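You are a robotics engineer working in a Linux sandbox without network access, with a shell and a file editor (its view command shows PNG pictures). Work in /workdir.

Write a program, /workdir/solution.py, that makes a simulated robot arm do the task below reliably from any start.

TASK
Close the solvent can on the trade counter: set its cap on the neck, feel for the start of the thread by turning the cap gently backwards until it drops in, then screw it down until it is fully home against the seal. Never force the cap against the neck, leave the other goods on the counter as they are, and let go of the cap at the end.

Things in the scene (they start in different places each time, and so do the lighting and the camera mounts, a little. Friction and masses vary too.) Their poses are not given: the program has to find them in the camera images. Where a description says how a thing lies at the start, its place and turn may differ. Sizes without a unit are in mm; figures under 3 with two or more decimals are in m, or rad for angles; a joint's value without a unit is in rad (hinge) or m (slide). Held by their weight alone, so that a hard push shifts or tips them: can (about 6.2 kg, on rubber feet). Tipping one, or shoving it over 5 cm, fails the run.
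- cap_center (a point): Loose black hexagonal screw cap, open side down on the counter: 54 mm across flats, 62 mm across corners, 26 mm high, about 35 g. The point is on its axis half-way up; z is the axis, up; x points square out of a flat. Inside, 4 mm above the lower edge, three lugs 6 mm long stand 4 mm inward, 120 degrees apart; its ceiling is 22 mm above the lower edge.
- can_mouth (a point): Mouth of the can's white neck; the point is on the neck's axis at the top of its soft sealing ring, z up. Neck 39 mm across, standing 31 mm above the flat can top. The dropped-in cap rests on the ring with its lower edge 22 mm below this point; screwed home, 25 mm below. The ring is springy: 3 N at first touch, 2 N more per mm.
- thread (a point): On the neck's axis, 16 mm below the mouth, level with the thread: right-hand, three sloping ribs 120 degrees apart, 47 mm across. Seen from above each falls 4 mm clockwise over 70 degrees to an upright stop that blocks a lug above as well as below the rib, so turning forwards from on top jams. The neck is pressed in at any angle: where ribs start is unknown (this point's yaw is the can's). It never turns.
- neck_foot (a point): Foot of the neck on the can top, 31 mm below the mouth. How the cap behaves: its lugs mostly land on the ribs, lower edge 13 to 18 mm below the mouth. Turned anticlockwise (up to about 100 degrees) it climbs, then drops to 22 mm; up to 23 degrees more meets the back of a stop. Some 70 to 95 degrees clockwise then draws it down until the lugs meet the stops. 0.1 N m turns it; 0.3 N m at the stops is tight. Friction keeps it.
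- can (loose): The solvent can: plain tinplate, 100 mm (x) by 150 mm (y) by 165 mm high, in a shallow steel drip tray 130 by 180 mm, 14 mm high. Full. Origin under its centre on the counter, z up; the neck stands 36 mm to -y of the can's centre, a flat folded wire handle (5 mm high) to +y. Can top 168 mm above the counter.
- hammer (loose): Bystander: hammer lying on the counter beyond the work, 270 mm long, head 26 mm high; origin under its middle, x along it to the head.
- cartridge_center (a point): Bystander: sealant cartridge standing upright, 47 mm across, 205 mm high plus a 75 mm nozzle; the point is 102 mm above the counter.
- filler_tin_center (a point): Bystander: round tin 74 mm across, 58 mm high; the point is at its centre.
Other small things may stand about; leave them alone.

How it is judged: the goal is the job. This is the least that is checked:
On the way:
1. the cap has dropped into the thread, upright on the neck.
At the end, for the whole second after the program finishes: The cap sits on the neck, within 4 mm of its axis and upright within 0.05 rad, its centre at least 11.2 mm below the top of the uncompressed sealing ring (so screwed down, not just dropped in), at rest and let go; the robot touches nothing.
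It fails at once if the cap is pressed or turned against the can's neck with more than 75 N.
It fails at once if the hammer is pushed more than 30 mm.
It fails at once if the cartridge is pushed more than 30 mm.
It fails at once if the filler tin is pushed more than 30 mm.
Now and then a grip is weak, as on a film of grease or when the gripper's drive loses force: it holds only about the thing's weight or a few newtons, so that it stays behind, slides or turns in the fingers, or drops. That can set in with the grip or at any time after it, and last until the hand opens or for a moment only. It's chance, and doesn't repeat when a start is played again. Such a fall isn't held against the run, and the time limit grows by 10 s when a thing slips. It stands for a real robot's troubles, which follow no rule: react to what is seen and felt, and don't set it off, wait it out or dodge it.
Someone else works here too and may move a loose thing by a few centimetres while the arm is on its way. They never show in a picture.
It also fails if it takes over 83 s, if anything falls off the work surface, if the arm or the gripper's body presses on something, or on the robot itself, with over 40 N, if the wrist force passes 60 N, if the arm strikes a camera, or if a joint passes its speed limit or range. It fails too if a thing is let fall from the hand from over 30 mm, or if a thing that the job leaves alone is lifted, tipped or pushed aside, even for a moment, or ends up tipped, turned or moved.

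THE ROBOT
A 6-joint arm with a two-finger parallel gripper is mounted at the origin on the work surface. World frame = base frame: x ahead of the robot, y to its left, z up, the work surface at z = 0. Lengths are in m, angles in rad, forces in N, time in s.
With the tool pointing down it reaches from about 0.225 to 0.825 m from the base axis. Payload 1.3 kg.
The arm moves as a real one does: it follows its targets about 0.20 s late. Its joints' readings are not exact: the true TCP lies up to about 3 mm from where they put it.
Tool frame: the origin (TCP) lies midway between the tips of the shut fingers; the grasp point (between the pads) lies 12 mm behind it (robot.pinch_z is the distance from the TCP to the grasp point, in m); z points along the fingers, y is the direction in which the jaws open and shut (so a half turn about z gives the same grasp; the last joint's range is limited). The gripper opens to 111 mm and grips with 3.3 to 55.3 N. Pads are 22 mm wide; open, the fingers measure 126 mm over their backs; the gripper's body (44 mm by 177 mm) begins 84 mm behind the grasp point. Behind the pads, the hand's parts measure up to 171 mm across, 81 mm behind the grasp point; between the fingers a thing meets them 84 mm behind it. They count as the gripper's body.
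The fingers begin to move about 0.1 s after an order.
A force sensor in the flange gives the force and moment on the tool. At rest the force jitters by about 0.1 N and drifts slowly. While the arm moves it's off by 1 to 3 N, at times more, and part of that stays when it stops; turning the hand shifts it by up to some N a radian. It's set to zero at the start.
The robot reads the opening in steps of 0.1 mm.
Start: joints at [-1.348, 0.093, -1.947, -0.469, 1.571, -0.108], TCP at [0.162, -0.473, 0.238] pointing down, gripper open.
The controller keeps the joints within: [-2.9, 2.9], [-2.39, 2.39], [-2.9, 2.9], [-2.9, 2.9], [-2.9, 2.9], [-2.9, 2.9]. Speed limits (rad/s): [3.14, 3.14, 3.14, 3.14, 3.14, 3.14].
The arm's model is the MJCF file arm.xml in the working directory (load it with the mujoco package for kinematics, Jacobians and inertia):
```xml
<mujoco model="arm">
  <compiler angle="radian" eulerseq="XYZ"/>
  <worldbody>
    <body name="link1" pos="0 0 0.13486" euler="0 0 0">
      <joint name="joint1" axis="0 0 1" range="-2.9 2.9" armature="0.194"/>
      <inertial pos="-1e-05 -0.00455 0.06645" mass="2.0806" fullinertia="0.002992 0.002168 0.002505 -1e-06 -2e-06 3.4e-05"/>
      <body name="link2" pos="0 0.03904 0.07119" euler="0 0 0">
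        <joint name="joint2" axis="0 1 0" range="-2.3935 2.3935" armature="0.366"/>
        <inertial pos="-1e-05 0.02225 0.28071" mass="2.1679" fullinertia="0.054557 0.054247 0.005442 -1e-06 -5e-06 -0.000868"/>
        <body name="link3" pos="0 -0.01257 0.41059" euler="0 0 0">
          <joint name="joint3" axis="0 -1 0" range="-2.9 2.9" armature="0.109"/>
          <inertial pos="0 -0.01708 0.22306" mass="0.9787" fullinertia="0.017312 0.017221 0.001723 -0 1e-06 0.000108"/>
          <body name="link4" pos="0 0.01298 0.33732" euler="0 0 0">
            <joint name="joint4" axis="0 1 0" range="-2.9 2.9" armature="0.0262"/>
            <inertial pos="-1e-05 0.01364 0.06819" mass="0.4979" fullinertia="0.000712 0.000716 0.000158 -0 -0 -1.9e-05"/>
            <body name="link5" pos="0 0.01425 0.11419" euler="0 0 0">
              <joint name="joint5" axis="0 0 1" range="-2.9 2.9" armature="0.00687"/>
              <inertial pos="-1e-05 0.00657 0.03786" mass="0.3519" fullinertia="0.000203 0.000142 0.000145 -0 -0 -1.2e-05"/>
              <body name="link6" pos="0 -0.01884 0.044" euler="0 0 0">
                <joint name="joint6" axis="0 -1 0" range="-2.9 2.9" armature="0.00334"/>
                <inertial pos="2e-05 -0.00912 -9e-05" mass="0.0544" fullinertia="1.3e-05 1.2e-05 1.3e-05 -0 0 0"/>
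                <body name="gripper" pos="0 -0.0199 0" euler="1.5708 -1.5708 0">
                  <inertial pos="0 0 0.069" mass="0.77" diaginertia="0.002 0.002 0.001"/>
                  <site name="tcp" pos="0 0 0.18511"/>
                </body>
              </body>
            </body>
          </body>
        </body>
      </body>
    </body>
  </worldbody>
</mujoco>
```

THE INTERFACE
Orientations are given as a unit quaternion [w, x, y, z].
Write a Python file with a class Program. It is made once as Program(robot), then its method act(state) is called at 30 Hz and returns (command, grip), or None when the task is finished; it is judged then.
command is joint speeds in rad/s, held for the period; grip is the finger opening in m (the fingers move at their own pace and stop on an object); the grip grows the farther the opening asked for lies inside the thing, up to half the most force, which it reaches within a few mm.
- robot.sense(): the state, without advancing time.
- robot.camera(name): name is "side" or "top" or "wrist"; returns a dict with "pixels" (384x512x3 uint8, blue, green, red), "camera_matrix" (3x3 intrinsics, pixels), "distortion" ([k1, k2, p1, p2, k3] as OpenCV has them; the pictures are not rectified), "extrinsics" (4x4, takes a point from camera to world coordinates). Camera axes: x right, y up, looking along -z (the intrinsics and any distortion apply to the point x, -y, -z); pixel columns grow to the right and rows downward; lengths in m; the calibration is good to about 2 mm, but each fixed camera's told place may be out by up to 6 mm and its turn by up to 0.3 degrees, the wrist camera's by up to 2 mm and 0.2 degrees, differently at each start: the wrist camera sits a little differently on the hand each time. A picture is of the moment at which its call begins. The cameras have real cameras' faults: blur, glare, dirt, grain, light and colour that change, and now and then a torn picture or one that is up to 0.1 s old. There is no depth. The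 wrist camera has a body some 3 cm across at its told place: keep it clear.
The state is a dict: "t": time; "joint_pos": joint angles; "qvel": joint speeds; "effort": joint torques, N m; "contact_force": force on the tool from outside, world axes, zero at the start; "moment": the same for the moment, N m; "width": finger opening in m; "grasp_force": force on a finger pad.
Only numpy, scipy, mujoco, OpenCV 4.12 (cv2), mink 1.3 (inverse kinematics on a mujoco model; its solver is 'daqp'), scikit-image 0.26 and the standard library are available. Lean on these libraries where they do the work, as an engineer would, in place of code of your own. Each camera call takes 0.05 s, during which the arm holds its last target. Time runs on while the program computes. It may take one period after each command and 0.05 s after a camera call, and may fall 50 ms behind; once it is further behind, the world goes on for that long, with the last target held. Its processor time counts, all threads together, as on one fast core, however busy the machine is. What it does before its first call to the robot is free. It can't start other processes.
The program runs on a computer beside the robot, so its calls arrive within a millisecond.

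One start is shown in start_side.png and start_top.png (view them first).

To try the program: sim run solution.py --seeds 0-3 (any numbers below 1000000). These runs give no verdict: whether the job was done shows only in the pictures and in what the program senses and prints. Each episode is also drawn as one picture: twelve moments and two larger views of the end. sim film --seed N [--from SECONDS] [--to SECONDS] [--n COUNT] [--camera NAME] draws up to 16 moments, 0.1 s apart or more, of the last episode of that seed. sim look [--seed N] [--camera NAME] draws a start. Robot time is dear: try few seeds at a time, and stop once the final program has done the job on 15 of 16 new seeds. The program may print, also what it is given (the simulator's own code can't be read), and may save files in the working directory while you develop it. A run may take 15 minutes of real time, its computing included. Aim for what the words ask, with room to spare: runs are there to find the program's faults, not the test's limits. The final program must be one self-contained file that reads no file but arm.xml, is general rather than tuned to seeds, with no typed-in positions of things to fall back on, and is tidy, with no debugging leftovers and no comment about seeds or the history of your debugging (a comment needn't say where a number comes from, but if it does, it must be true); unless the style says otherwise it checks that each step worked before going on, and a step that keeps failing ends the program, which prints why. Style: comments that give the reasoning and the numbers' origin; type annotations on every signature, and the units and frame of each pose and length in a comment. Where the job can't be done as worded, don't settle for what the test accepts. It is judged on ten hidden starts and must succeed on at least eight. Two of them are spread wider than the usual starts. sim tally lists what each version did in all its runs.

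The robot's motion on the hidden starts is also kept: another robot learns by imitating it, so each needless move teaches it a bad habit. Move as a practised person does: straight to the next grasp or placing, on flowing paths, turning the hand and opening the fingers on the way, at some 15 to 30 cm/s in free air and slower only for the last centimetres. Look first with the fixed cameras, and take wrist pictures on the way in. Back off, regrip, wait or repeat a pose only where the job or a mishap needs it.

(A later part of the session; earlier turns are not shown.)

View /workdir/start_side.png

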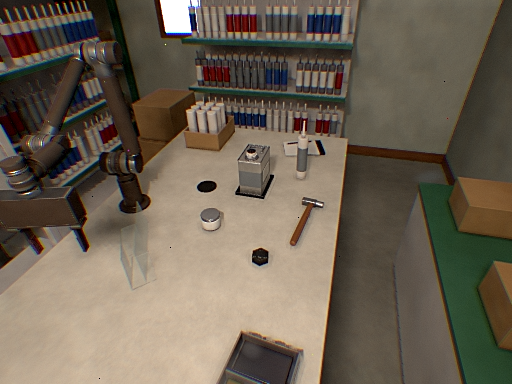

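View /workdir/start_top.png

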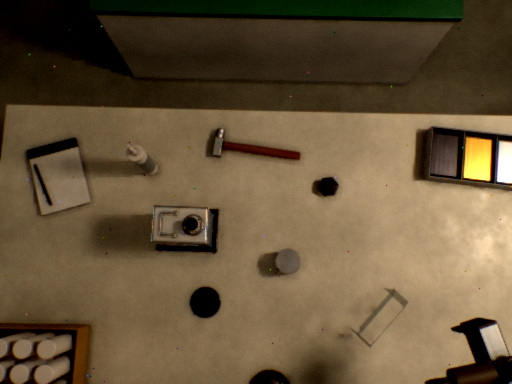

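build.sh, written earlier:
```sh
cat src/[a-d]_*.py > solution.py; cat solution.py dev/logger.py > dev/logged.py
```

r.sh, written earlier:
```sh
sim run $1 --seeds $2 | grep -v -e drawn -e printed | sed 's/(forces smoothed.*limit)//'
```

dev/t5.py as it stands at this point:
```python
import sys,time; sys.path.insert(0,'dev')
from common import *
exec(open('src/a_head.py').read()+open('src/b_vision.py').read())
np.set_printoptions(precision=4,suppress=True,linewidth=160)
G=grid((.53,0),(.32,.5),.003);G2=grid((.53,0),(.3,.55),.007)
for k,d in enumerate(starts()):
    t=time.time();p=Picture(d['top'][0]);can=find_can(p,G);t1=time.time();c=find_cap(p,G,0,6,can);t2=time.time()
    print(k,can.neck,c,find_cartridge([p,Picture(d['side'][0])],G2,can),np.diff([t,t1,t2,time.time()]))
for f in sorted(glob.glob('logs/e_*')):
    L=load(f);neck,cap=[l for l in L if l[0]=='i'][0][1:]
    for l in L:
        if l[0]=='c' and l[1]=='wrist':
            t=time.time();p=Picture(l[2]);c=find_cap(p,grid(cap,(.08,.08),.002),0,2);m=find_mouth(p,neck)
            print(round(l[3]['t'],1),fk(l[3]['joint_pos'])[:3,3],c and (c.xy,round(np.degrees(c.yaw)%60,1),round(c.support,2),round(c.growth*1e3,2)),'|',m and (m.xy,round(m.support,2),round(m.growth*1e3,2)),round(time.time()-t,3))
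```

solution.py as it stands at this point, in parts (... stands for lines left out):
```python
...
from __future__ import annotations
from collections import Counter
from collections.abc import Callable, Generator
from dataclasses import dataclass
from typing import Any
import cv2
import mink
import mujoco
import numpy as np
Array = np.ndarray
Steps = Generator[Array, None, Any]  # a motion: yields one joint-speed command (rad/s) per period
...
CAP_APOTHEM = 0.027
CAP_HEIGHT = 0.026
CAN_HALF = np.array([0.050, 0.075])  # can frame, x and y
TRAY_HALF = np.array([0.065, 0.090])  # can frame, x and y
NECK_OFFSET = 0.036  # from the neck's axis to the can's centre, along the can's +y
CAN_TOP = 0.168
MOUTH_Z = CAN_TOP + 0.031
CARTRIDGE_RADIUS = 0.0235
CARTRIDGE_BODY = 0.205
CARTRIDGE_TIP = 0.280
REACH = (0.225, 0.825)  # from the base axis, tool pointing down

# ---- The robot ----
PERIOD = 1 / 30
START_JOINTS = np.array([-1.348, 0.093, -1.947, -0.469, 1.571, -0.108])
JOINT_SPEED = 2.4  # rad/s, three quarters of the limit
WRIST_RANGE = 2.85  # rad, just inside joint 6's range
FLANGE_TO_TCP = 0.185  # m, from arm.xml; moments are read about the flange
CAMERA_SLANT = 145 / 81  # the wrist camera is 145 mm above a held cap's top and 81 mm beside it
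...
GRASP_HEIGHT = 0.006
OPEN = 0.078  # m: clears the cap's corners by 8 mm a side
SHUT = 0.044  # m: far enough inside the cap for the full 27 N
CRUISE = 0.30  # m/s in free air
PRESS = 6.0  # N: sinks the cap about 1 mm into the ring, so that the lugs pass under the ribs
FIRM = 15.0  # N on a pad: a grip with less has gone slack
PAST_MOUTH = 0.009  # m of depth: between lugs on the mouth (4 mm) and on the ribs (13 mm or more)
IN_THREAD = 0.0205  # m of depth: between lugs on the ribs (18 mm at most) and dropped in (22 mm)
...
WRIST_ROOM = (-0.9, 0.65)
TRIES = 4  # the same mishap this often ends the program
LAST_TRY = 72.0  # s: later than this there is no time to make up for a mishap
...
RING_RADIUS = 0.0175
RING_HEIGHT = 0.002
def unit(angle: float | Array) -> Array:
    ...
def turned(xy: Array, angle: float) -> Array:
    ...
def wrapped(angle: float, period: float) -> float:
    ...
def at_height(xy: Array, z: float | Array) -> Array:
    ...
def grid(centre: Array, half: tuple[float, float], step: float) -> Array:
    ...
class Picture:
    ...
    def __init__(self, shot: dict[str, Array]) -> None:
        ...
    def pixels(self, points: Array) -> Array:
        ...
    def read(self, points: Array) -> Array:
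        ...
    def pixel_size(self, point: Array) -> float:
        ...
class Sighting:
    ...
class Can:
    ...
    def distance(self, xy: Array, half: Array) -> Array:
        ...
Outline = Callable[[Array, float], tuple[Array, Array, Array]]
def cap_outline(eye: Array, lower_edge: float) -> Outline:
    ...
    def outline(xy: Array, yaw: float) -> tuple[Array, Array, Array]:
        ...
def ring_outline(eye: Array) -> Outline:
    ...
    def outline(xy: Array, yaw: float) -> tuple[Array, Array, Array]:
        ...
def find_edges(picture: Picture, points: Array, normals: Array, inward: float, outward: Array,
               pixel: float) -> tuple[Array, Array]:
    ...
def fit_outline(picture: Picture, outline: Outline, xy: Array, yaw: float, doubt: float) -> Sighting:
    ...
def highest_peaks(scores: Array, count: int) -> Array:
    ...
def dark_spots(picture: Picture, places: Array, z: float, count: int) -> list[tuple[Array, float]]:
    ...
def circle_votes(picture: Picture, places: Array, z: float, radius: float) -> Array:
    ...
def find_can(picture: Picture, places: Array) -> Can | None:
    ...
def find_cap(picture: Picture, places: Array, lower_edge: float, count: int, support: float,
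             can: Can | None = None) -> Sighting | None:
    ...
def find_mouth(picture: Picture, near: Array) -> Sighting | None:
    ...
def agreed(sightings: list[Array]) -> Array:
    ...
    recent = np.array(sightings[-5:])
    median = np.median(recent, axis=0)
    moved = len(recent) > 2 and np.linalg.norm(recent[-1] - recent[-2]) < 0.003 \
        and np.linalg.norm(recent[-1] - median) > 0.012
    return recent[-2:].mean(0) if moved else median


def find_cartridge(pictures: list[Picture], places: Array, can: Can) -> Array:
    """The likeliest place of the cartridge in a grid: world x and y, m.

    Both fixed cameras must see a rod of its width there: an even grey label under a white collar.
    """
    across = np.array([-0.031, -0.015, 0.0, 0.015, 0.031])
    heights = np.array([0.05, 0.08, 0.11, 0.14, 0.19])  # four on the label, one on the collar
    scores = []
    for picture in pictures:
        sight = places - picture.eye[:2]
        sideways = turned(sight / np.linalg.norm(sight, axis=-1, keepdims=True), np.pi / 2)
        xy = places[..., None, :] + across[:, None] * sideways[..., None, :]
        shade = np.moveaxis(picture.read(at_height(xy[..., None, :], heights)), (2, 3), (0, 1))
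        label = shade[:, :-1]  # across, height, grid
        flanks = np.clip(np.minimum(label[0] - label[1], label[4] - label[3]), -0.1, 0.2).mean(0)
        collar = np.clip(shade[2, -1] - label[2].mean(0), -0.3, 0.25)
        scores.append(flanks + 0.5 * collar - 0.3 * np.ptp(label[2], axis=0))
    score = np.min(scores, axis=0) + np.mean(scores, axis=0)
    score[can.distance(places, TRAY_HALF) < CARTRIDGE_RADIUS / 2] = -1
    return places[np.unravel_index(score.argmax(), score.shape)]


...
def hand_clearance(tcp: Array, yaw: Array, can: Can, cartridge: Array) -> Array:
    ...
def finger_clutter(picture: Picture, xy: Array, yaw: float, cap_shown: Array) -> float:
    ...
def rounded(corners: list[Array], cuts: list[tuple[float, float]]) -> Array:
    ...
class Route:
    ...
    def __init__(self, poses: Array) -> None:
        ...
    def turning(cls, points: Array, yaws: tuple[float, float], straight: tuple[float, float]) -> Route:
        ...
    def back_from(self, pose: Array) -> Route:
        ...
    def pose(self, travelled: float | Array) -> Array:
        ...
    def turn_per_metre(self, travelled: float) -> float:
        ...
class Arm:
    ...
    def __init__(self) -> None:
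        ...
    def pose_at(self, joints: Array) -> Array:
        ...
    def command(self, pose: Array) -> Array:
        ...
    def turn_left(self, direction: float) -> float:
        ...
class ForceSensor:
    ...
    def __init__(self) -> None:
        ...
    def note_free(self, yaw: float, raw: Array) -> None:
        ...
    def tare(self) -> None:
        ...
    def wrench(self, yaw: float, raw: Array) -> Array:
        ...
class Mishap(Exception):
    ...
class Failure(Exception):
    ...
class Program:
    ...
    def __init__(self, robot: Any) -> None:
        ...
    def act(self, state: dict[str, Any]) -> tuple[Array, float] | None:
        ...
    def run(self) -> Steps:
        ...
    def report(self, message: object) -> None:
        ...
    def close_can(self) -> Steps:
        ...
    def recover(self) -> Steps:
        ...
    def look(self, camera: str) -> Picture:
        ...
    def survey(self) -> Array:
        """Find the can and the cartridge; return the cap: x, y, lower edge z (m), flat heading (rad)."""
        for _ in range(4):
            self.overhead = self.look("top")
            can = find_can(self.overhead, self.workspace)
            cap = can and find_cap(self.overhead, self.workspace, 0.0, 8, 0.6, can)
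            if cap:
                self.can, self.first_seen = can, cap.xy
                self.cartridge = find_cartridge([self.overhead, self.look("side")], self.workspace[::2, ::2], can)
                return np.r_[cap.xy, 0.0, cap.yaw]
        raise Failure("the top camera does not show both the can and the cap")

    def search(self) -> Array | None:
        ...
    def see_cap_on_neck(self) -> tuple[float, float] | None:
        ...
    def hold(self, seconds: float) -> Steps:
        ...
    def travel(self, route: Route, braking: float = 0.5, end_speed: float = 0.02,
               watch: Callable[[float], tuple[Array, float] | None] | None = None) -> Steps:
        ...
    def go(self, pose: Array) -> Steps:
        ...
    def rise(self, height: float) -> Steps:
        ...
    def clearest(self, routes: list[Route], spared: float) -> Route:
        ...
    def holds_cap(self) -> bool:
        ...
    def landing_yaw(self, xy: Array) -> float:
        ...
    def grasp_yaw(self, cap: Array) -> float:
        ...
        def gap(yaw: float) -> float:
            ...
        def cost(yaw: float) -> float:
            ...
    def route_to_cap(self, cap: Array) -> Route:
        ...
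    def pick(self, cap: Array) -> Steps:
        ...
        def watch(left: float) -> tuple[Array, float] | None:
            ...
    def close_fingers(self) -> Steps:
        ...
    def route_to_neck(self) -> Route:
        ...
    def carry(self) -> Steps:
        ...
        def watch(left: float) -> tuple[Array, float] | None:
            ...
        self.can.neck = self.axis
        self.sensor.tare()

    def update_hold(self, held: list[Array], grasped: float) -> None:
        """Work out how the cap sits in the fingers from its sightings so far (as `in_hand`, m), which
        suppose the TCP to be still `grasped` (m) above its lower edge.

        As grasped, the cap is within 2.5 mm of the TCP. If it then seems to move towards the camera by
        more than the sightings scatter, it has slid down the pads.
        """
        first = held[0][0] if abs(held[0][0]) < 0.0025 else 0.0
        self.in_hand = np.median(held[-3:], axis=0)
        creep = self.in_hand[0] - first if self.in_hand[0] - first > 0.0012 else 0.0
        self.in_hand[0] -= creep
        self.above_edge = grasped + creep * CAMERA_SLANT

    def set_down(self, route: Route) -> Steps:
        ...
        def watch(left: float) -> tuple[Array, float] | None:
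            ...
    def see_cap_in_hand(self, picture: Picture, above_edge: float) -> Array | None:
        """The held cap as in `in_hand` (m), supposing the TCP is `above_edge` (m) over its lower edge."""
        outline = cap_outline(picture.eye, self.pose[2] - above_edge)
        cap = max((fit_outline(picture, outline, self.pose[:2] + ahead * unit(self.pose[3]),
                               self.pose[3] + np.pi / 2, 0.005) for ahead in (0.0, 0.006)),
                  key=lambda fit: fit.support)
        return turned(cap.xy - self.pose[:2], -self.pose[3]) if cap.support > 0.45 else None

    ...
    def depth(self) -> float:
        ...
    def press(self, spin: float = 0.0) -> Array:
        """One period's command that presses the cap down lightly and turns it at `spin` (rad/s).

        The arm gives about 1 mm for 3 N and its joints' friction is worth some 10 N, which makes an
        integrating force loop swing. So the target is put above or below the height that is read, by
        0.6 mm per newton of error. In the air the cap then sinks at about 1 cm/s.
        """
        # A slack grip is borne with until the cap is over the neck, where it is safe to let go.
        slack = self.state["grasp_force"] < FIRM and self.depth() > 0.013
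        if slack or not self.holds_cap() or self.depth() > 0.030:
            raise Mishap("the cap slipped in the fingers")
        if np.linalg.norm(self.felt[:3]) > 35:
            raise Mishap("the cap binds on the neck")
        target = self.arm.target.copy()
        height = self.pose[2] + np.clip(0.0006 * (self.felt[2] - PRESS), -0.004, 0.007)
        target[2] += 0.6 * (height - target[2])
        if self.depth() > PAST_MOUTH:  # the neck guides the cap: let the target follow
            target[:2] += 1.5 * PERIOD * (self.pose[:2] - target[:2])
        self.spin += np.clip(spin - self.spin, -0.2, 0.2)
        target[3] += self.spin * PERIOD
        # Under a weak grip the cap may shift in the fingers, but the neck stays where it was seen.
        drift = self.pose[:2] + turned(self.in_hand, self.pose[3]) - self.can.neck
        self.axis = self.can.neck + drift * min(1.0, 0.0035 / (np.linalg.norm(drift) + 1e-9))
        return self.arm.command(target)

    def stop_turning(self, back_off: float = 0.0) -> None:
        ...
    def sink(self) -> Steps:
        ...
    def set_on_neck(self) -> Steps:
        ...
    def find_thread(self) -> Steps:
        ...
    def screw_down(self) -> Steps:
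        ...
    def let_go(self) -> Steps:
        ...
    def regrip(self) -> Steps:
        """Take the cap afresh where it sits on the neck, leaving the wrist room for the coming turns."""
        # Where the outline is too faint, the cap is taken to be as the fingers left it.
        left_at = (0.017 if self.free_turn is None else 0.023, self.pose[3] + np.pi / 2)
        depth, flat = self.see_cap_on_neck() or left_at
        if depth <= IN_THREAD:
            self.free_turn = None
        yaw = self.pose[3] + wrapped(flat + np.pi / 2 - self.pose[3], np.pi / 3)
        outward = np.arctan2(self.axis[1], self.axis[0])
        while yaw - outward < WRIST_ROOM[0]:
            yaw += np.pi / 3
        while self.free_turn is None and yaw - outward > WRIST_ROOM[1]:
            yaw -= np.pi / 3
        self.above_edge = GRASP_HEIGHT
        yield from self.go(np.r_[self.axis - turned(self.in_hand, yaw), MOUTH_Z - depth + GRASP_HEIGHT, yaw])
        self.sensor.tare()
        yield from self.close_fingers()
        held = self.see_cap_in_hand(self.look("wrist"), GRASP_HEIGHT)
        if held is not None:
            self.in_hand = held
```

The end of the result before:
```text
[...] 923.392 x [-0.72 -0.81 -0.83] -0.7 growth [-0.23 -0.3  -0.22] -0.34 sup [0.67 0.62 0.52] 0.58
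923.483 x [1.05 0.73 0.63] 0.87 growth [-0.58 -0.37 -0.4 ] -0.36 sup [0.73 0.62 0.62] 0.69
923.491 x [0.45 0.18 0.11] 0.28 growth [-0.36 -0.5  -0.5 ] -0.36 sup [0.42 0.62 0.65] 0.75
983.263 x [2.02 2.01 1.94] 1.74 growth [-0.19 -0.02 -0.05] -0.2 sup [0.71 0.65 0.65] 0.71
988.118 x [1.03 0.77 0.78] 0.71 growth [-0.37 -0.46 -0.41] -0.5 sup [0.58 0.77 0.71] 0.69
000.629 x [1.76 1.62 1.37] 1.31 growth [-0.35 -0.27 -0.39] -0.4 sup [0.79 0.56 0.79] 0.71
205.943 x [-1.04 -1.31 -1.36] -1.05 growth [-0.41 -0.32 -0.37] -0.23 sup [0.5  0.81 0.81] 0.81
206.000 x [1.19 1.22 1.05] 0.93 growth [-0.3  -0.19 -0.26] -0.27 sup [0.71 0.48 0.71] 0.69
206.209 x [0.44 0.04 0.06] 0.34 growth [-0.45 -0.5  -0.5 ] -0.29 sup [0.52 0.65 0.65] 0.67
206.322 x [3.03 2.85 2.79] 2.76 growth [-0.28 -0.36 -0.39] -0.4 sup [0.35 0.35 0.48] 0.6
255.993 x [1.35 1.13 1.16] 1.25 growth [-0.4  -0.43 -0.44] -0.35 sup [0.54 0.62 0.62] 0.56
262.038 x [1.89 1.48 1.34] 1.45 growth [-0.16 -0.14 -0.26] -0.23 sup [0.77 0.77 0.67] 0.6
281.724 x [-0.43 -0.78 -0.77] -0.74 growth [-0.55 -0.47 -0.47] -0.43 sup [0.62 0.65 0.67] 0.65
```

```bash
cd /workdir; python - <<'E'
s=open('src/d_task.py').read()
def rep(a,b):
    global s
    assert a in s,a
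    s=s.replace(a,b)
rep("As grasped, the cap is within 2.5 mm of the TCP.","As grasped, the cap seems up to 3 mm off the TCP.")
rep("abs(held[0][0]) < 0.0025 else 0.0","held[0][0] < 0.0045 else 0.0")
rep("if cap.support > 0.45 else None","if cap.support > 0.38 else None")
rep('''        if slack or not self.holds_cap() or self.depth() > 0.030:
''','''        # With the cap home the tips are 12 mm above the can; at 7 mm they have slid down the cap.
        if slack or not self.holds_cap() or self.pose[2] < CAN_TOP + 0.007:
''')
rep("MOUTH_Z - depth + GRASP_HEIGHT, yaw])","MOUTH_Z - min(depth, HOME) + GRASP_HEIGHT, yaw])")
rep("        yield from self.go(np.r_[self.axis - turned(self.in_hand, yaw), MOUTH_Z - min(depth, HOME) + GRASP_HEIGHT, yaw])","        height = MOUTH_Z - min(depth, HOME) + GRASP_HEIGHT\n        yield from self.go(np.r_[self.axis - turned(self.in_hand, yaw), height, yaw])")
rep("                self.cartridge = find_cartridge([self.overhead, self.look(\"side\")], self.workspace[::2, ::2], can)","                pictures = [self.overhead, self.look(\"side\")]\n                self.cartridge = find_cartridge(pictures, self.workspace[::2, ::2], can, cap.xy)")
open('src/d_task.py','w').write(s)
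s=open('src/b_vision.py').read()
rep('''places: Array, can: Can) -> Array:
    """The likeliest place of the cartridge in a grid: world x and y, m.''','''places: Array, can: Can, cap: Array) -> Array:
    """The likeliest place of the cartridge in a grid, away from the can and `cap`: world x and y, m.''')
rep("    return places[np.unravel","    score[np.linalg.norm(places - cap, axis=-1) < 0.07] = -1\n    return places[np.unravel")
open('src/b_vision.py','w').write(s)
s=open('src/a_head.py').read()
rep("CARTRIDGE_RADIUS =","HOME = 0.025  # depth of the tight cap: its lower edge below the mouth\nCARTRIDGE_RADIUS =")
open('src/a_head.py','w').write(s)
E
sh dev/build.sh; awk 'length>120' solution.py; sed -n '/^def find_cap/,/def pick/p' solution.py | sed -n '20,470p' > /tmp/mid.txt; head -c 28000 /tmp/mid.txt
```

```bash
cd /workdir; sh dev/r.sh dev/logged.py 1087,1074,1031,1065,1112,1019,1050,1104
```

```text
        score = seen.support ** 2 * contrast
        right_size = abs(seen.growth) < 2 * picture.pixel_size(at_height(xy, top)) + 0.0005
        if seen.support > support and right_size and contrast > 0.2 and score > best_score:
            best, best_score = seen, score
    return best


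def find_mouth(picture: Picture, near: Array) -> Sighting | None:
    """The can's mouth in a wrist picture, within 7 cm of `near` (world x and y, m)."""
    places = grid(near, (0.09, 0.09), 0.001)
    votes = circle_votes(picture, places, MOUTH_Z, RING_RADIUS)
    fits = [fit_outline(picture, ring_outline(picture.eye), places[i, j], 0.0, 0.003)
            for i, j in highest_peaks(votes, 2)]
    fits = [fit for fit in fits if fit.support > 0.6 and abs(fit.growth) < 0.0012]
    return max(fits, key=lambda fit: fit.support, default=None)


def agreed(sightings: list[Array]) -> Array:
    """Median place (m) of the last five sightings; of the last two if they show a move."""
    recent = np.array(sightings[-5:])
    median = np.median(recent, axis=0)
    moved = len(recent) > 2 and np.linalg.norm(recent[-1] - recent[-2]) < 0.003 \
        and np.linalg.norm(recent[-1] - median) > 0.012
    return recent[-2:].mean(0) if moved else median


def find_cartridge(pictures: list[Picture], places: Array, can: Can, cap: Array) -> Array:
    """The likeliest place of the cartridge in a grid, away from the can and `cap`: world x and y, m.

    Both fixed cameras must see a rod of its width there: an even grey label under a white collar.
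    """
    across = np.array([-0.031, -0.015, 0.0, 0.015, 0.031])
    heights = np.array([0.05, 0.08, 0.11, 0.14, 0.19])  # four on the label, one on the collar
    scores = []
    for picture in pictures:
        sight = places - picture.eye[:2]
        sideways = turned(sight / np.linalg.norm(sight, axis=-1, keepdims=True), np.pi / 2)
        xy = places[..., None, :] + across[:, None] * sideways[..., None, :]
        shade = np.moveaxis(picture.read(at_height(xy[..., None, :], heights)), (2, 3), (0, 1))
        label = shade[:, :-1]  # across, height, grid
        flanks = np.clip(np.minimum(label[0] - label[1], label[4] - label[3]), -0.1, 0.2).mean(0)
        collar = np.clip(shade[2, -1] - label[2].mean(0), -0.3, 0.25)
        scores.append(flanks + 0.5 * collar - 0.3 * np.ptp(label[2], axis=0))
    score = np.min(scores, axis=0) + np.mean(scores, axis=0)
    score[can.distance(places, TRAY_HALF) < CARTRIDGE_RADIUS / 2] = -1
    score[np.linalg.norm(places - cap, axis=-1) < 0.07] = -1
    return places[np.unravel_index(score.argmax(), score.shape)]


# ----------------------------------------------------------------------------------- planning
def hand_clearance(tcp: Array, yaw: Array, can: Can, cartridge: Array) -> Array:
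    """Gap (n), m, between the hand and the can or cartridge, for TCP places (n, 3), m, and yaws (n)."""
    # The hand as upright columns. Tool frame, m: x, y, height of the underside above the TCP, radius.
    columns = np.array([[0, y, 0.090, 0.026] for y in np.linspace(-0.072, 0.072, 7)]  # body
                       + [[0, y, -GRASP_HEIGHT, 0.014] for y in (-0.040, 0.040)]  # fingers
                       + [[0, 0, -GRASP_HEIGHT, 0.031],  # a held cap
                          [0.081, -0.007, 0.140, 0.025], [0.045, 0, 0.140, 0.025]])  # camera, its mount
    xy = tcp[:, None, :2] + (columns[:, 0, None] * unit(yaw)[:, None]
                             + columns[:, 1, None] * unit(yaw + np.pi / 2)[:, None])
    underside = tcp[:, None, 2] + columns[:, 2]
    to_cartridge = np.linalg.norm(xy - cartridge, axis=-1)
    things = [(np.linalg.norm(xy - can.neck, axis=-1) - 0.024, MOUTH_Z),  # gap beside it, its height
              (to_cartridge - CARTRIDGE_RADIUS - 0.005, CARTRIDGE_BODY),
              (to_cartridge - 0.012, CARTRIDGE_TIP)]
    if tcp[:, 2].min() < CAN_TOP:  # else the can's top is a floor to work on, not something to avoid
        things += [(can.distance(xy, TRAY_HALF), 0.014), (can.distance(xy, CAN_HALF), CAN_TOP + 0.005)]
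    return np.min([np.maximum(beside - columns[:, 3], underside - top) for beside, top in things], axis=(0, 2))


def finger_clutter(picture: Picture, xy: Array, yaw: float, cap_shown: Array) -> float:
    """Spread of log brightness where the open fingers would meet the counter, on either side of a
    cap at `xy` (m). Bare counter is even; a hammer or a tin is not. The cap itself, which the picture
    shows at `cap_shown` (m), does not count."""
    patch = grid(np.array([0.0, 0.048]), (0.016, 0.010), 0.004).reshape(-1, 2)
    spreads = [0.0]
    for side in (-1, 1):
        places = xy + turned(side * patch, yaw)
        places = places[np.linalg.norm(places - cap_shown, axis=1) > 0.042]
        if len(places):
            spreads.append(float(np.ptp(picture.read(at_height(places, 0.015)))))
    return max(spreads)


def rounded(corners: list[Array], cuts: list[tuple[float, float]]) -> Array:
    """Points (n, 3) along a polyline whose inner corners are replaced by parabolas; each starts and
    ends at the distances (m) that its pair in `cuts` gives before and after the corner."""
    u = np.linspace(0, 1, 25)[:, None]
    pieces = [corners[0][None]]
    for corner, following, (before, after) in zip(corners[1:], corners[2:], cuts):
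        ends = []
        for other, cut in ((pieces[-1][-1], before), (following, after)):
            ends.append(corner + (other - corner) * min(1.0, cut / (np.linalg.norm(other - corner) + 1e-9)))
        pieces.append(pieces[-1][-1] + u * (ends[0] - pieces[-1][-1]))
        pieces.append((1 - u) ** 2 * ends[0] + 2 * u * (1 - u) * corner + u ** 2 * ends[1])
    pieces.append(pieces[-1][-1] + u * (corners[-1] - pieces[-1][-1]))
    points = np.vstack(pieces)
    # A straight line between two places at the sides could pass too near the base.
    points[:, :2] *= np.maximum(1, (REACH[0] + 0.03) / np.linalg.norm(points[:, :2], axis=1))[:, None]
    return points


class Route:
    """A path of hand poses (n, 4): TCP (world, m) and yaw (rad)."""

    def __init__(self, poses: Array) -> None:
        self.poses = poses
        self.along = np.r_[0, np.cumsum(np.linalg.norm(np.diff(poses[:, :3], axis=0), axis=1) + 1e-9)]
        self.length = self.along[-1]

    @classmethod
    def turning(cls, points: Array, yaws: tuple[float, float], straight: tuple[float, float]) -> Route:
        """Through `points` (n, 3), m, turning smoothly from one of `yaws` (rad) to the other, except
        over the lengths (m) that `straight` gives for the start and the end."""
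        route = cls(np.c_[points, np.zeros(len(points))])
        first, last = (min(part, 0.35 * route.length) for part in straight)
        u = np.clip((route.along - first) / (route.length - first - last), 0, 1)
        route.poses[:, 3] = yaws[0] + (yaws[1] - yaws[0]) * u * u * (3 - 2 * u)
        return route

    def back_from(self, pose: Array) -> Route:
        """The way back to the start from a pose (m, rad) on or near the route."""
        nearest = np.linalg.norm(self.poses[:, :3] - pose[:3], axis=1).argmin()
        return Route(np.vstack([pose, self.poses[:max(nearest, 1)][::-1]]))

    def pose(self, travelled: float | Array) -> Array:
        """x, y, z (m) and yaw (rad) after the given length(s) of path, m."""
        return np.array([np.interp(travelled, self.along, column) for column in self.poses.T])

    def turn_per_metre(self, travelled: float) -> float:
        """How fast (rad/m, never zero) the hand turns over the next 3 cm after `travelled` m."""
        return abs(self.pose(travelled + 0.03)[3] - self.pose(travelled)[3]) / 0.03 + 1e-6


# ------------------------------------------------------------------------------------- moving
class Arm:
    """Turns hand poses into joint speeds, and joint readings into hand poses.

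    A pose is x, y, z of the TCP (world, m) and the yaw (rad). With the tool pointing down the yaw is
    joint 1 less joint 6, so it counts whole turns.
    """

    def __init__(self) -> None:
        model = mujoco.MjModel.from_xml_path("arm.xml")
        self.reading = mink.Configuration(model)
        # The controller adds up the speeds from the stated start, not from the first reading,
        # which has sagged by 1 cm.
        self.aim = mink.Configuration(model, START_JOINTS.copy())
        self.task = mink.FrameTask("tcp", "site", position_cost=1.0, orientation_cost=0.3)
        self.limits = [mink.ConfigurationLimit(model, min_distance_from_limits=0.02)]
        self.target = self.pose_at(START_JOINTS)

    def pose_at(self, joints: Array) -> Array:
        """The hand's pose (m, rad) at the given joint angles, rad."""
        self.reading.update(joints)
        frame = self.reading.get_transform_frame_to_world("tcp", "site")
        x_axis, count = frame.rotation().as_matrix()[:, 0], joints[0] - joints[5]
        return np.r_[frame.translation(), count + wrapped(np.arctan2(x_axis[1], x_axis[0]) - count, 2 * np.pi)]

    def command(self, pose: Array) -> Array:
        """Joint speeds (rad/s) that bring the target to `pose` (m, rad) in one period."""
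        before = self.aim.q
        turn = mink.SO3.from_z_radians(pose[3]) @ mink.SO3.from_x_radians(np.pi)
        self.task.set_target(mink.SE3.from_rotation_and_translation(turn, pose[:3]))
        for _ in range(2):
            step = mink.solve_ik(self.aim, [self.task], PERIOD, "daqp", damping=1e-6, limits=self.limits)
            self.aim.integrate_inplace(step, PERIOD)
        speeds = (self.aim.q - before) / PERIOD
        speeds /= max(1.0, np.abs(speeds).max() / JOINT_SPEED)
        self.aim.update(before + speeds * PERIOD)
        self.target = np.array(pose)
        return speeds

    def turn_left(self, direction: float) -> float:
        """How far (rad) the hand can still turn anticlockwise (+1) or clockwise (-1)."""
        return WRIST_RANGE + direction * self.aim.q[5]


class ForceSensor:
    """The flange sensor with its offsets taken out. A wrench is force (N) and moment (N m), world axes."""

    def __init__(self) -> None:
        self.history: list[tuple[float, Array]] = []  # yaw (rad) and raw wrench while nothing touches
        self.gain = np.zeros((2, 6))  # offset per cosine and sine of the yaw
        self.zero = np.zeros(6)

    def note_free(self, yaw: float, raw: Array) -> None:
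        """Record a raw wrench taken in free air at the given yaw, rad."""
        self.history.append((yaw, raw))

    def tare(self) -> None:
        """Zero on the latest free readings.

        The sideways offsets turn with the hand, by up to 4 N a radian. That part is fitted to all
        free readings, so that it can be taken out while the cap is turned.
        """
        yaws, raw = (np.array(column) for column in zip(*self.history))
        phase = np.exp(1j * yaws) - np.exp(1j * yaws).mean()
        for axis in (0, 3):
            turning = np.vdot(phase, raw[:, axis] + 1j * raw[:, axis + 1]) / (np.vdot(phase, phase).real + 1)
            self.gain[:, axis:axis + 2] = [[turning.real, turning.imag], [-turning.imag, turning.real]]
        self.zero = (raw - unit(yaws) @ self.gain)[-6:].mean(0)

    def wrench(self, yaw: float, raw: Array) -> Array:
        """The wrench from contact, given the yaw (rad) and the raw wrench."""
        return raw - unit(yaw) @ self.gain - self.zero


# ----------------------------------------------------------------------------------- the job
class Mishap(Exception):
    """A step went wrong in a way that another try may put right."""


class Failure(Exception):
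    """The job cannot go on."""


class Program:
    """The job, written as generators that yield one command per control period."""

    def __init__(self, robot: Any) -> None:
        cv2.setNumThreads(1)  # the processor time of all threads counts
        self.robot = robot
        self.arm = Arm()
        self.sensor = ForceSensor()
        self.workspace = grid(np.array([np.mean(REACH), 0.0]), (0.33, 0.55), 0.003)  # counter in reach, world, m
        self.state: dict[str, Any] = {}
        self.pose = self.arm.target  # as read: TCP (world, m) and yaw (rad)
        self.raw = np.zeros(6)  # wrench as read
        self.felt = np.zeros(6)  # wrench from contact
        self.grip = OPEN
        self.speed = 0.0  # of the target along its route, m/s
        self.spin = 0.0  # of the target about the neck, rad/s
        self.above_edge = GRASP_HEIGHT  # TCP above the held cap's lower edge, m
        # The held cap's axis as the wrist camera sees it, from the TCP, m: towards the camera, and
        # a quarter turn anticlockwise from that.
        self.in_hand = np.zeros(2)
        self.axis = np.zeros(2)  # the neck's axis as the wrist camera would see it, world, m
        self.free_turn: float | None = None  # clockwise, before the stops are near, rad; None until threaded
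        self.can: Can
        self.cartridge: Array  # world x and y, m
        self.overhead: Picture  # the top camera's view of the start
        self.first_seen: Array  # the cap's place in that view, world x and y, m
        self.steps = self.run()

    def act(self, state: dict[str, Any]) -> tuple[Array, float] | None:
        """Joint speeds (rad/s) and finger opening (m) for the next period; None when finished."""
        self.state = state
        self.pose = self.arm.pose_at(state["joint_pos"])
        self.raw = np.r_[state["contact_force"], state["moment"]]
        self.felt = self.sensor.wrench(self.pose[3], self.raw)
        command = next(self.steps, None)
        return None if command is None else (command, self.grip)

    def run(self) -> Steps:
        """The whole job; says why if it has to stop."""
        try:
            yield from self.close_can()
            self.report("the cap is screwed home")
        except Failure as reason:
            self.report(f"giving up: {reason}")
        if self.grip == OPEN:
            yield from self.rise(0.06)

    def report(self, message: object) -> None:
        """Print a message with the time."""
        print(f"{self.state['t']:.1f} s: {message}")

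    def close_can(self) -> Steps:
        """Do the steps in order; after a mishap, take up the job from wherever the cap has got to."""
        cap: Array | None = self.survey()  # None while the cap is in the hand or on the neck
        mishaps: Counter[str] = Counter()
        while True:
            try:
                if cap is not None:
                    yield from self.pick(cap)
                yield from self.regrip() if self.grip == OPEN else self.carry()
                yield from self.set_on_neck()
                if self.free_turn is None:
                    yield from self.find_thread()
                yield from self.screw_down()
                yield from self.let_go()
                seen = self.see_cap_on_neck()
                # Where the outline is too faint, the felt drop, turn and stop have to do.
                if seen is None or seen[0] > IN_THREAD:
                    return
                raise Mishap("the cap is tight but stands too high")
            except Mishap as reason:
                self.report(reason)
                mishaps[str(reason)] += 1
                cap = yield from self.recover()
                if mishaps[str(reason)] == TRIES or self.state["t"] > LAST_TRY:
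                    raise Failure(f"{reason}, with no tries or no time left") from reason

    def recover(self) -> Steps:
        """Free the hand after a mishap. Returns the cap's place as `survey` does, or None if it is on
        the neck or still firmly held above it."""
        self.speed = 0.0
        if np.linalg.norm(self.pose[:2] - self.can.neck) < 0.025 and self.depth() > -0.012:
            if self.holds_cap() and self.state["grasp_force"] > FIRM and self.depth() < PAST_MOUTH:
                return None
            felt_on_neck = self.grip == SHUT and self.holds_cap() and self.depth() > PAST_MOUTH
            yield from self.let_go()
            if felt_on_neck or self.see_cap_on_neck():
                return None
        self.grip = OPEN
        floor = MOUTH_Z if self.can.distance(self.pose[:2], CAN_HALF) < 0 else 0.0
        yield from self.rise(max(floor + 0.07 - self.arm.target[2], 0.015))
        for attempt in range(6):
            if attempt == 3:  # the arm may hide the cap: swing back along the way it came
                yield from self.rise(max(MOUTH_Z + 0.07 - self.arm.target[2], 0.0))
                here = self.arm.target
                yield from self.go(np.r_[turned(here[:2], -0.3), here[2], here[3] - 0.3])
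            if (cap := self.search()) is not None:
                if cap[2] <= CAN_TOP + 0.005:
                    return cap
                self.axis = self.can.neck
                yield from self.go(np.r_[self.axis, MOUTH_Z + 0.045, self.pose[3]])
                return None
            yield from self.hold(0.3)  # a fallen cap may still be rolling
        raise Failure("the cap is nowhere to be seen upright")

    # ---- looking ----
    def look(self, camera: str) -> Picture:
        """Take a picture; the hand's pose is read afresh so that it belongs to it."""
        self.pose = self.arm.pose_at(self.robot.sense()["joint_pos"])
        return Picture(self.robot.camera(camera))

    def survey(self) -> Array:
        """Find the can and the cartridge; return the cap: x, y, lower edge z (m), flat heading (rad)."""
        for _ in range(4):
            self.overhead = self.look("top")
            can = find_can(self.overhead, self.workspace)
            cap = can and find_cap(self.overhead, self.workspace, 0.0, 8, 0.6, can)
            if cap:
                self.can, self.first_seen = can, cap.xy
                pictures = [self.overhead, self.look("side")]
                self.cartridge = find_cartridge(pictures, self.workspace[::2, ::2], can, cap.xy)
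                return np.r_[cap.xy, 0.0, cap.yaw]
        raise Failure("the top camera does not show both the can and the cap")

    def search(self) -> Array | None:
        """A fallen cap's place as `survey` gives it: on the counter, on the can's top or on the neck.

        The cap may be hidden, so a match has to be better than a chance one, which reaches 0.65.
        """
        wrist, below = self.look("wrist"), grid(self.pose[:2], (0.21, 0.21), 0.003)
        cap = (find_cap(wrist, below, 0.0, 4, 0.6, self.can)
               or find_cap(self.look("top"), self.workspace, 0.0, 8, 0.7, self.can))
        if cap:
            return np.r_[cap.xy, 0.0, cap.yaw]
        cap = find_cap(wrist, below, CAN_TOP, 4, 0.5)
        if cap and self.can.distance(cap.xy, CAN_HALF) < 0 and np.linalg.norm(cap.xy - self.can.neck) > 0.04:
            return np.r_[cap.xy, CAN_TOP + 0.002, cap.yaw]  # it lies partly on the handle or the rim
        cap = find_cap(wrist, below, MOUTH_Z - 0.015, 4, 0.5)
        if cap and np.linalg.norm(cap.xy - self.can.neck) < 0.012:
            return np.r_[cap.xy, MOUTH_Z - 0.015, cap.yaw]
        return None

    def see_cap_on_neck(self) -> tuple[float, float] | None:
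        """With the fingers open: the lower edge's depth below the mouth (m), a flat's heading (rad).

        The camera looks at the neck aslant, so the cap's height follows from where its line of sight
        meets the neck's axis.
        """
        sightings = []
        top = MOUTH_Z - IN_THREAD + CAP_HEIGHT
        for _ in range(6):
            picture = self.look("wrist")
            outline = cap_outline(picture.eye, top - CAP_HEIGHT)
            cap = max((fit_outline(picture, outline, self.axis, self.pose[3] + np.pi / 2 + turn, 0.008)
                       for turn in (0.0, 0.35, -0.35)), key=lambda fit: fit.support)
            if cap.support > 0.42:
                sight = cap.xy - picture.eye[:2]
                scale = np.dot(self.axis - picture.eye[:2], sight) / np.dot(sight, sight)
                sightings.append((IN_THREAD + (scale - 1) * (picture.eye[2] - top), cap.yaw))
            if len(sightings) == 3:
                return sorted(sightings)[1]
        return None

    # ---- free motion ----
    def hold(self, seconds: float) -> Steps:
        """Keep the target where it is."""
        for _ in range(round(seconds / PERIOD)):
            if self.state["width"] > OPEN - 0.002:
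                self.sensor.note_free(self.pose[3], self.raw)
            yield self.arm.command(self.arm.target)

    def travel(self, route: Route, braking: float = 0.5, end_speed: float = 0.02,
               watch: Callable[[float], tuple[Array, float] | None] | None = None) -> Steps:
        """Follow a route, slowing at `braking` (m/s2) to `end_speed` (m/s). Returns whether it got there.

        `watch` is called every period with the length left (m). It gives a correction of the pose (m,
        rad), which is blended in, and how far (m) short of the end to wait; or None to break off.
        """
        travelled, wanted, wait = 0.0, np.zeros(4), 0.0
        shift, shift_rate = np.zeros(4), np.zeros(4)
        while travelled < route.length or np.abs(wanted - shift)[:2].max() > 0.0005:
            if watch:
                news = watch(route.length - travelled)
                if news is None:
                    return False
                wanted, wait = news
            left = max(route.length - travelled, 0.0)
            limit = min(CRUISE, np.sqrt(end_speed ** 2 + 2 * braking * left), 1.5 / route.turn_per_metre(travelled))
            if wait:
                limit = min(limit, np.sqrt(max(left - wait, 0.0)))
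            self.speed = float(np.clip(limit, self.speed - 1.5 * PERIOD, self.speed + 0.8 * PERIOD))
            travelled += self.speed * PERIOD
            shift_rate += (64 * (wanted - shift) - 16 * shift_rate) * PERIOD  # critically damped, 8 rad/s
            shift += shift_rate * PERIOD
            self.sensor.note_free(self.pose[3], self.raw)
            yield self.arm.command(route.pose(travelled) + shift)
        self.speed = 0.0
        return True

    def go(self, pose: Array) -> Steps:
        """Move straight to a nearby pose (m, rad) and let the arm catch up."""
        start = self.arm.target
        seconds = 0.3 + max(np.linalg.norm(pose[:3] - start[:3]) / 0.2, abs(pose[3] - start[3]) / 1.3)
        for u in np.linspace(0, 1, round(seconds / PERIOD) + 1)[1:]:
            yield self.arm.command(start + (pose - start) * u * u * (3 - 2 * u))
        self.speed = 0.0
        yield from self.hold(0.2)

    def rise(self, height: float) -> Steps:
        """Move straight up by `height`, m."""
        yield from self.go(self.arm.target + [0, 0, height, 0])

    def clearest(self, routes: list[Route], spared: float) -> Route:
        """The first route that keeps 20 mm from the can and the cartridge (or as much as its ends do),
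        else the one that intrudes least on that margin. The last `spared` m are not checked."""
        intrusions = []
        for route in routes:
            poses = route.pose(np.linspace(0, max(route.length - spared, 0.0), 150)).T
            gaps = hand_clearance(poses[:, :3], poses[:, 3], self.can, self.cartridge)
            if gaps.min() >= np.clip(min(gaps[0], gaps[-1]) - 0.004, 0.005, 0.020):
                return route
            intrusions.append(route.length * np.mean(np.maximum(0.020 - gaps, 0) ** 2))
        return routes[int(np.argmin(intrusions))]

    # ---- fetching the cap ----
    def holds_cap(self) -> bool:
        """Whether the fingers lie on two flats."""
        return abs(self.state["width"] - 2 * CAP_APOTHEM) < 0.0015

    def landing_yaw(self, xy: Array) -> float:
        """Hand yaw (rad) over the neck when coming from `xy` (m): camera leading, as far as allowed."""
        outward = np.arctan2(self.can.neck[1], self.can.neck[0])
        dx, dy = self.can.neck - xy
        return outward + np.clip(wrapped(np.arctan2(dy, dx) - outward, 2 * np.pi), *WRIST_ROOM)
```

```text
seed 1087: ran (19.29 s, 0.09 s of it while the program computed)
  peaks : {'wrist_N': 11.17, 'joint_speed': 0.45}
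    logs/r_1799225392.142.pkl
    17.0 s: the cap is screwed home
    felt depth 25.2 peak Mz 0.38 max Fz 11.5 seen 26.4
seed 1074: ran (18.33 s)
  peaks : {'wrist_N': 13.33, 'joint_speed': 0.4}; upsets: ['cap was moved 33 mm at 1.3 s']
    logs/r_1799225392.511.pkl
    1.7 s: the cap is not where it was
    16.1 s: the cap is screwed home
    felt depth 25.5 peak Mz 0.39 max Fz 12.9 seen 25.5
seed 1031: ran (19.33 s, 0.05 s of it while the program computed)
  peaks : {'wrist_N': 5.77, 'joint_speed': 0.26}
    logs/r_1799225392.651.pkl
    17.1 s: the cap is screwed home
    felt depth 25.1 peak Mz 0.67 max Fz 6.4 seen 25.0
seed 1065: ran (21.85 s, 0.05 s of it while the program computed)
  peaks : {'wrist_N': 20.96, 'joint_speed': 0.58}; upsets: ['cap was moved 29 mm at 2.8 s']
    logs/r_1799225392.576.pkl
    3.1 s: the cap is not where it was
    5.3 s: the fingers have no firm grip on the flats
    19.6 s: the cap is screwed home
    felt depth 25.2 peak Mz 0.43 max Fz 13.3 seen 24.0
seed 1112: ran (17.63 s)
  peaks : {'wrist_N': 5.67, 'joint_speed': 0.49}
    logs/r_1799225445.661.pkl
    15.4 s: the cap is screwed home
    felt depth 25.3 peak Mz 0.44 max Fz 6.8 seen 26.0
seed 1019: ran (18.82 s)
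  peaks : {'wrist_N': 13.27, 'joint_speed': 0.39}; upsets: ['cap was moved 17 mm at 1.8 s']
    logs/r_1799225447.858.pkl
    16.6 s: the cap is screwed home
    felt depth 24.9 peak Mz 0.40 max Fz 12.8 seen 25.8
seed 1050: ran (18.06 s, 0.06 s of it while the program computed)
  peaks : {'wrist_N': 9.84, 'joint_speed': 0.44}; upsets: ['cap was moved 30 mm at 1.8 s']
    logs/r_1799225449.322.pkl
    2.2 s: the cap is not where it was
    15.8 s: the cap is screwed home
    felt depth 25.2 peak Mz 0.47 max Fz 10.3 seen 25.1
seed 1104: ran (18.4 s)
  peaks : {'wrist_N': 7.84, 'joint_speed': 0.56}; upsets: ['cap was moved 17 mm at 2.5 s']
    logs/r_1799225462.810.pkl
    3.5 s: the cap is not where it was
    16.1 s: the cap is screwed home
    felt depth 25.4 peak Mz 0.44 max Fz 7.8 seen 25.2
8 run
```

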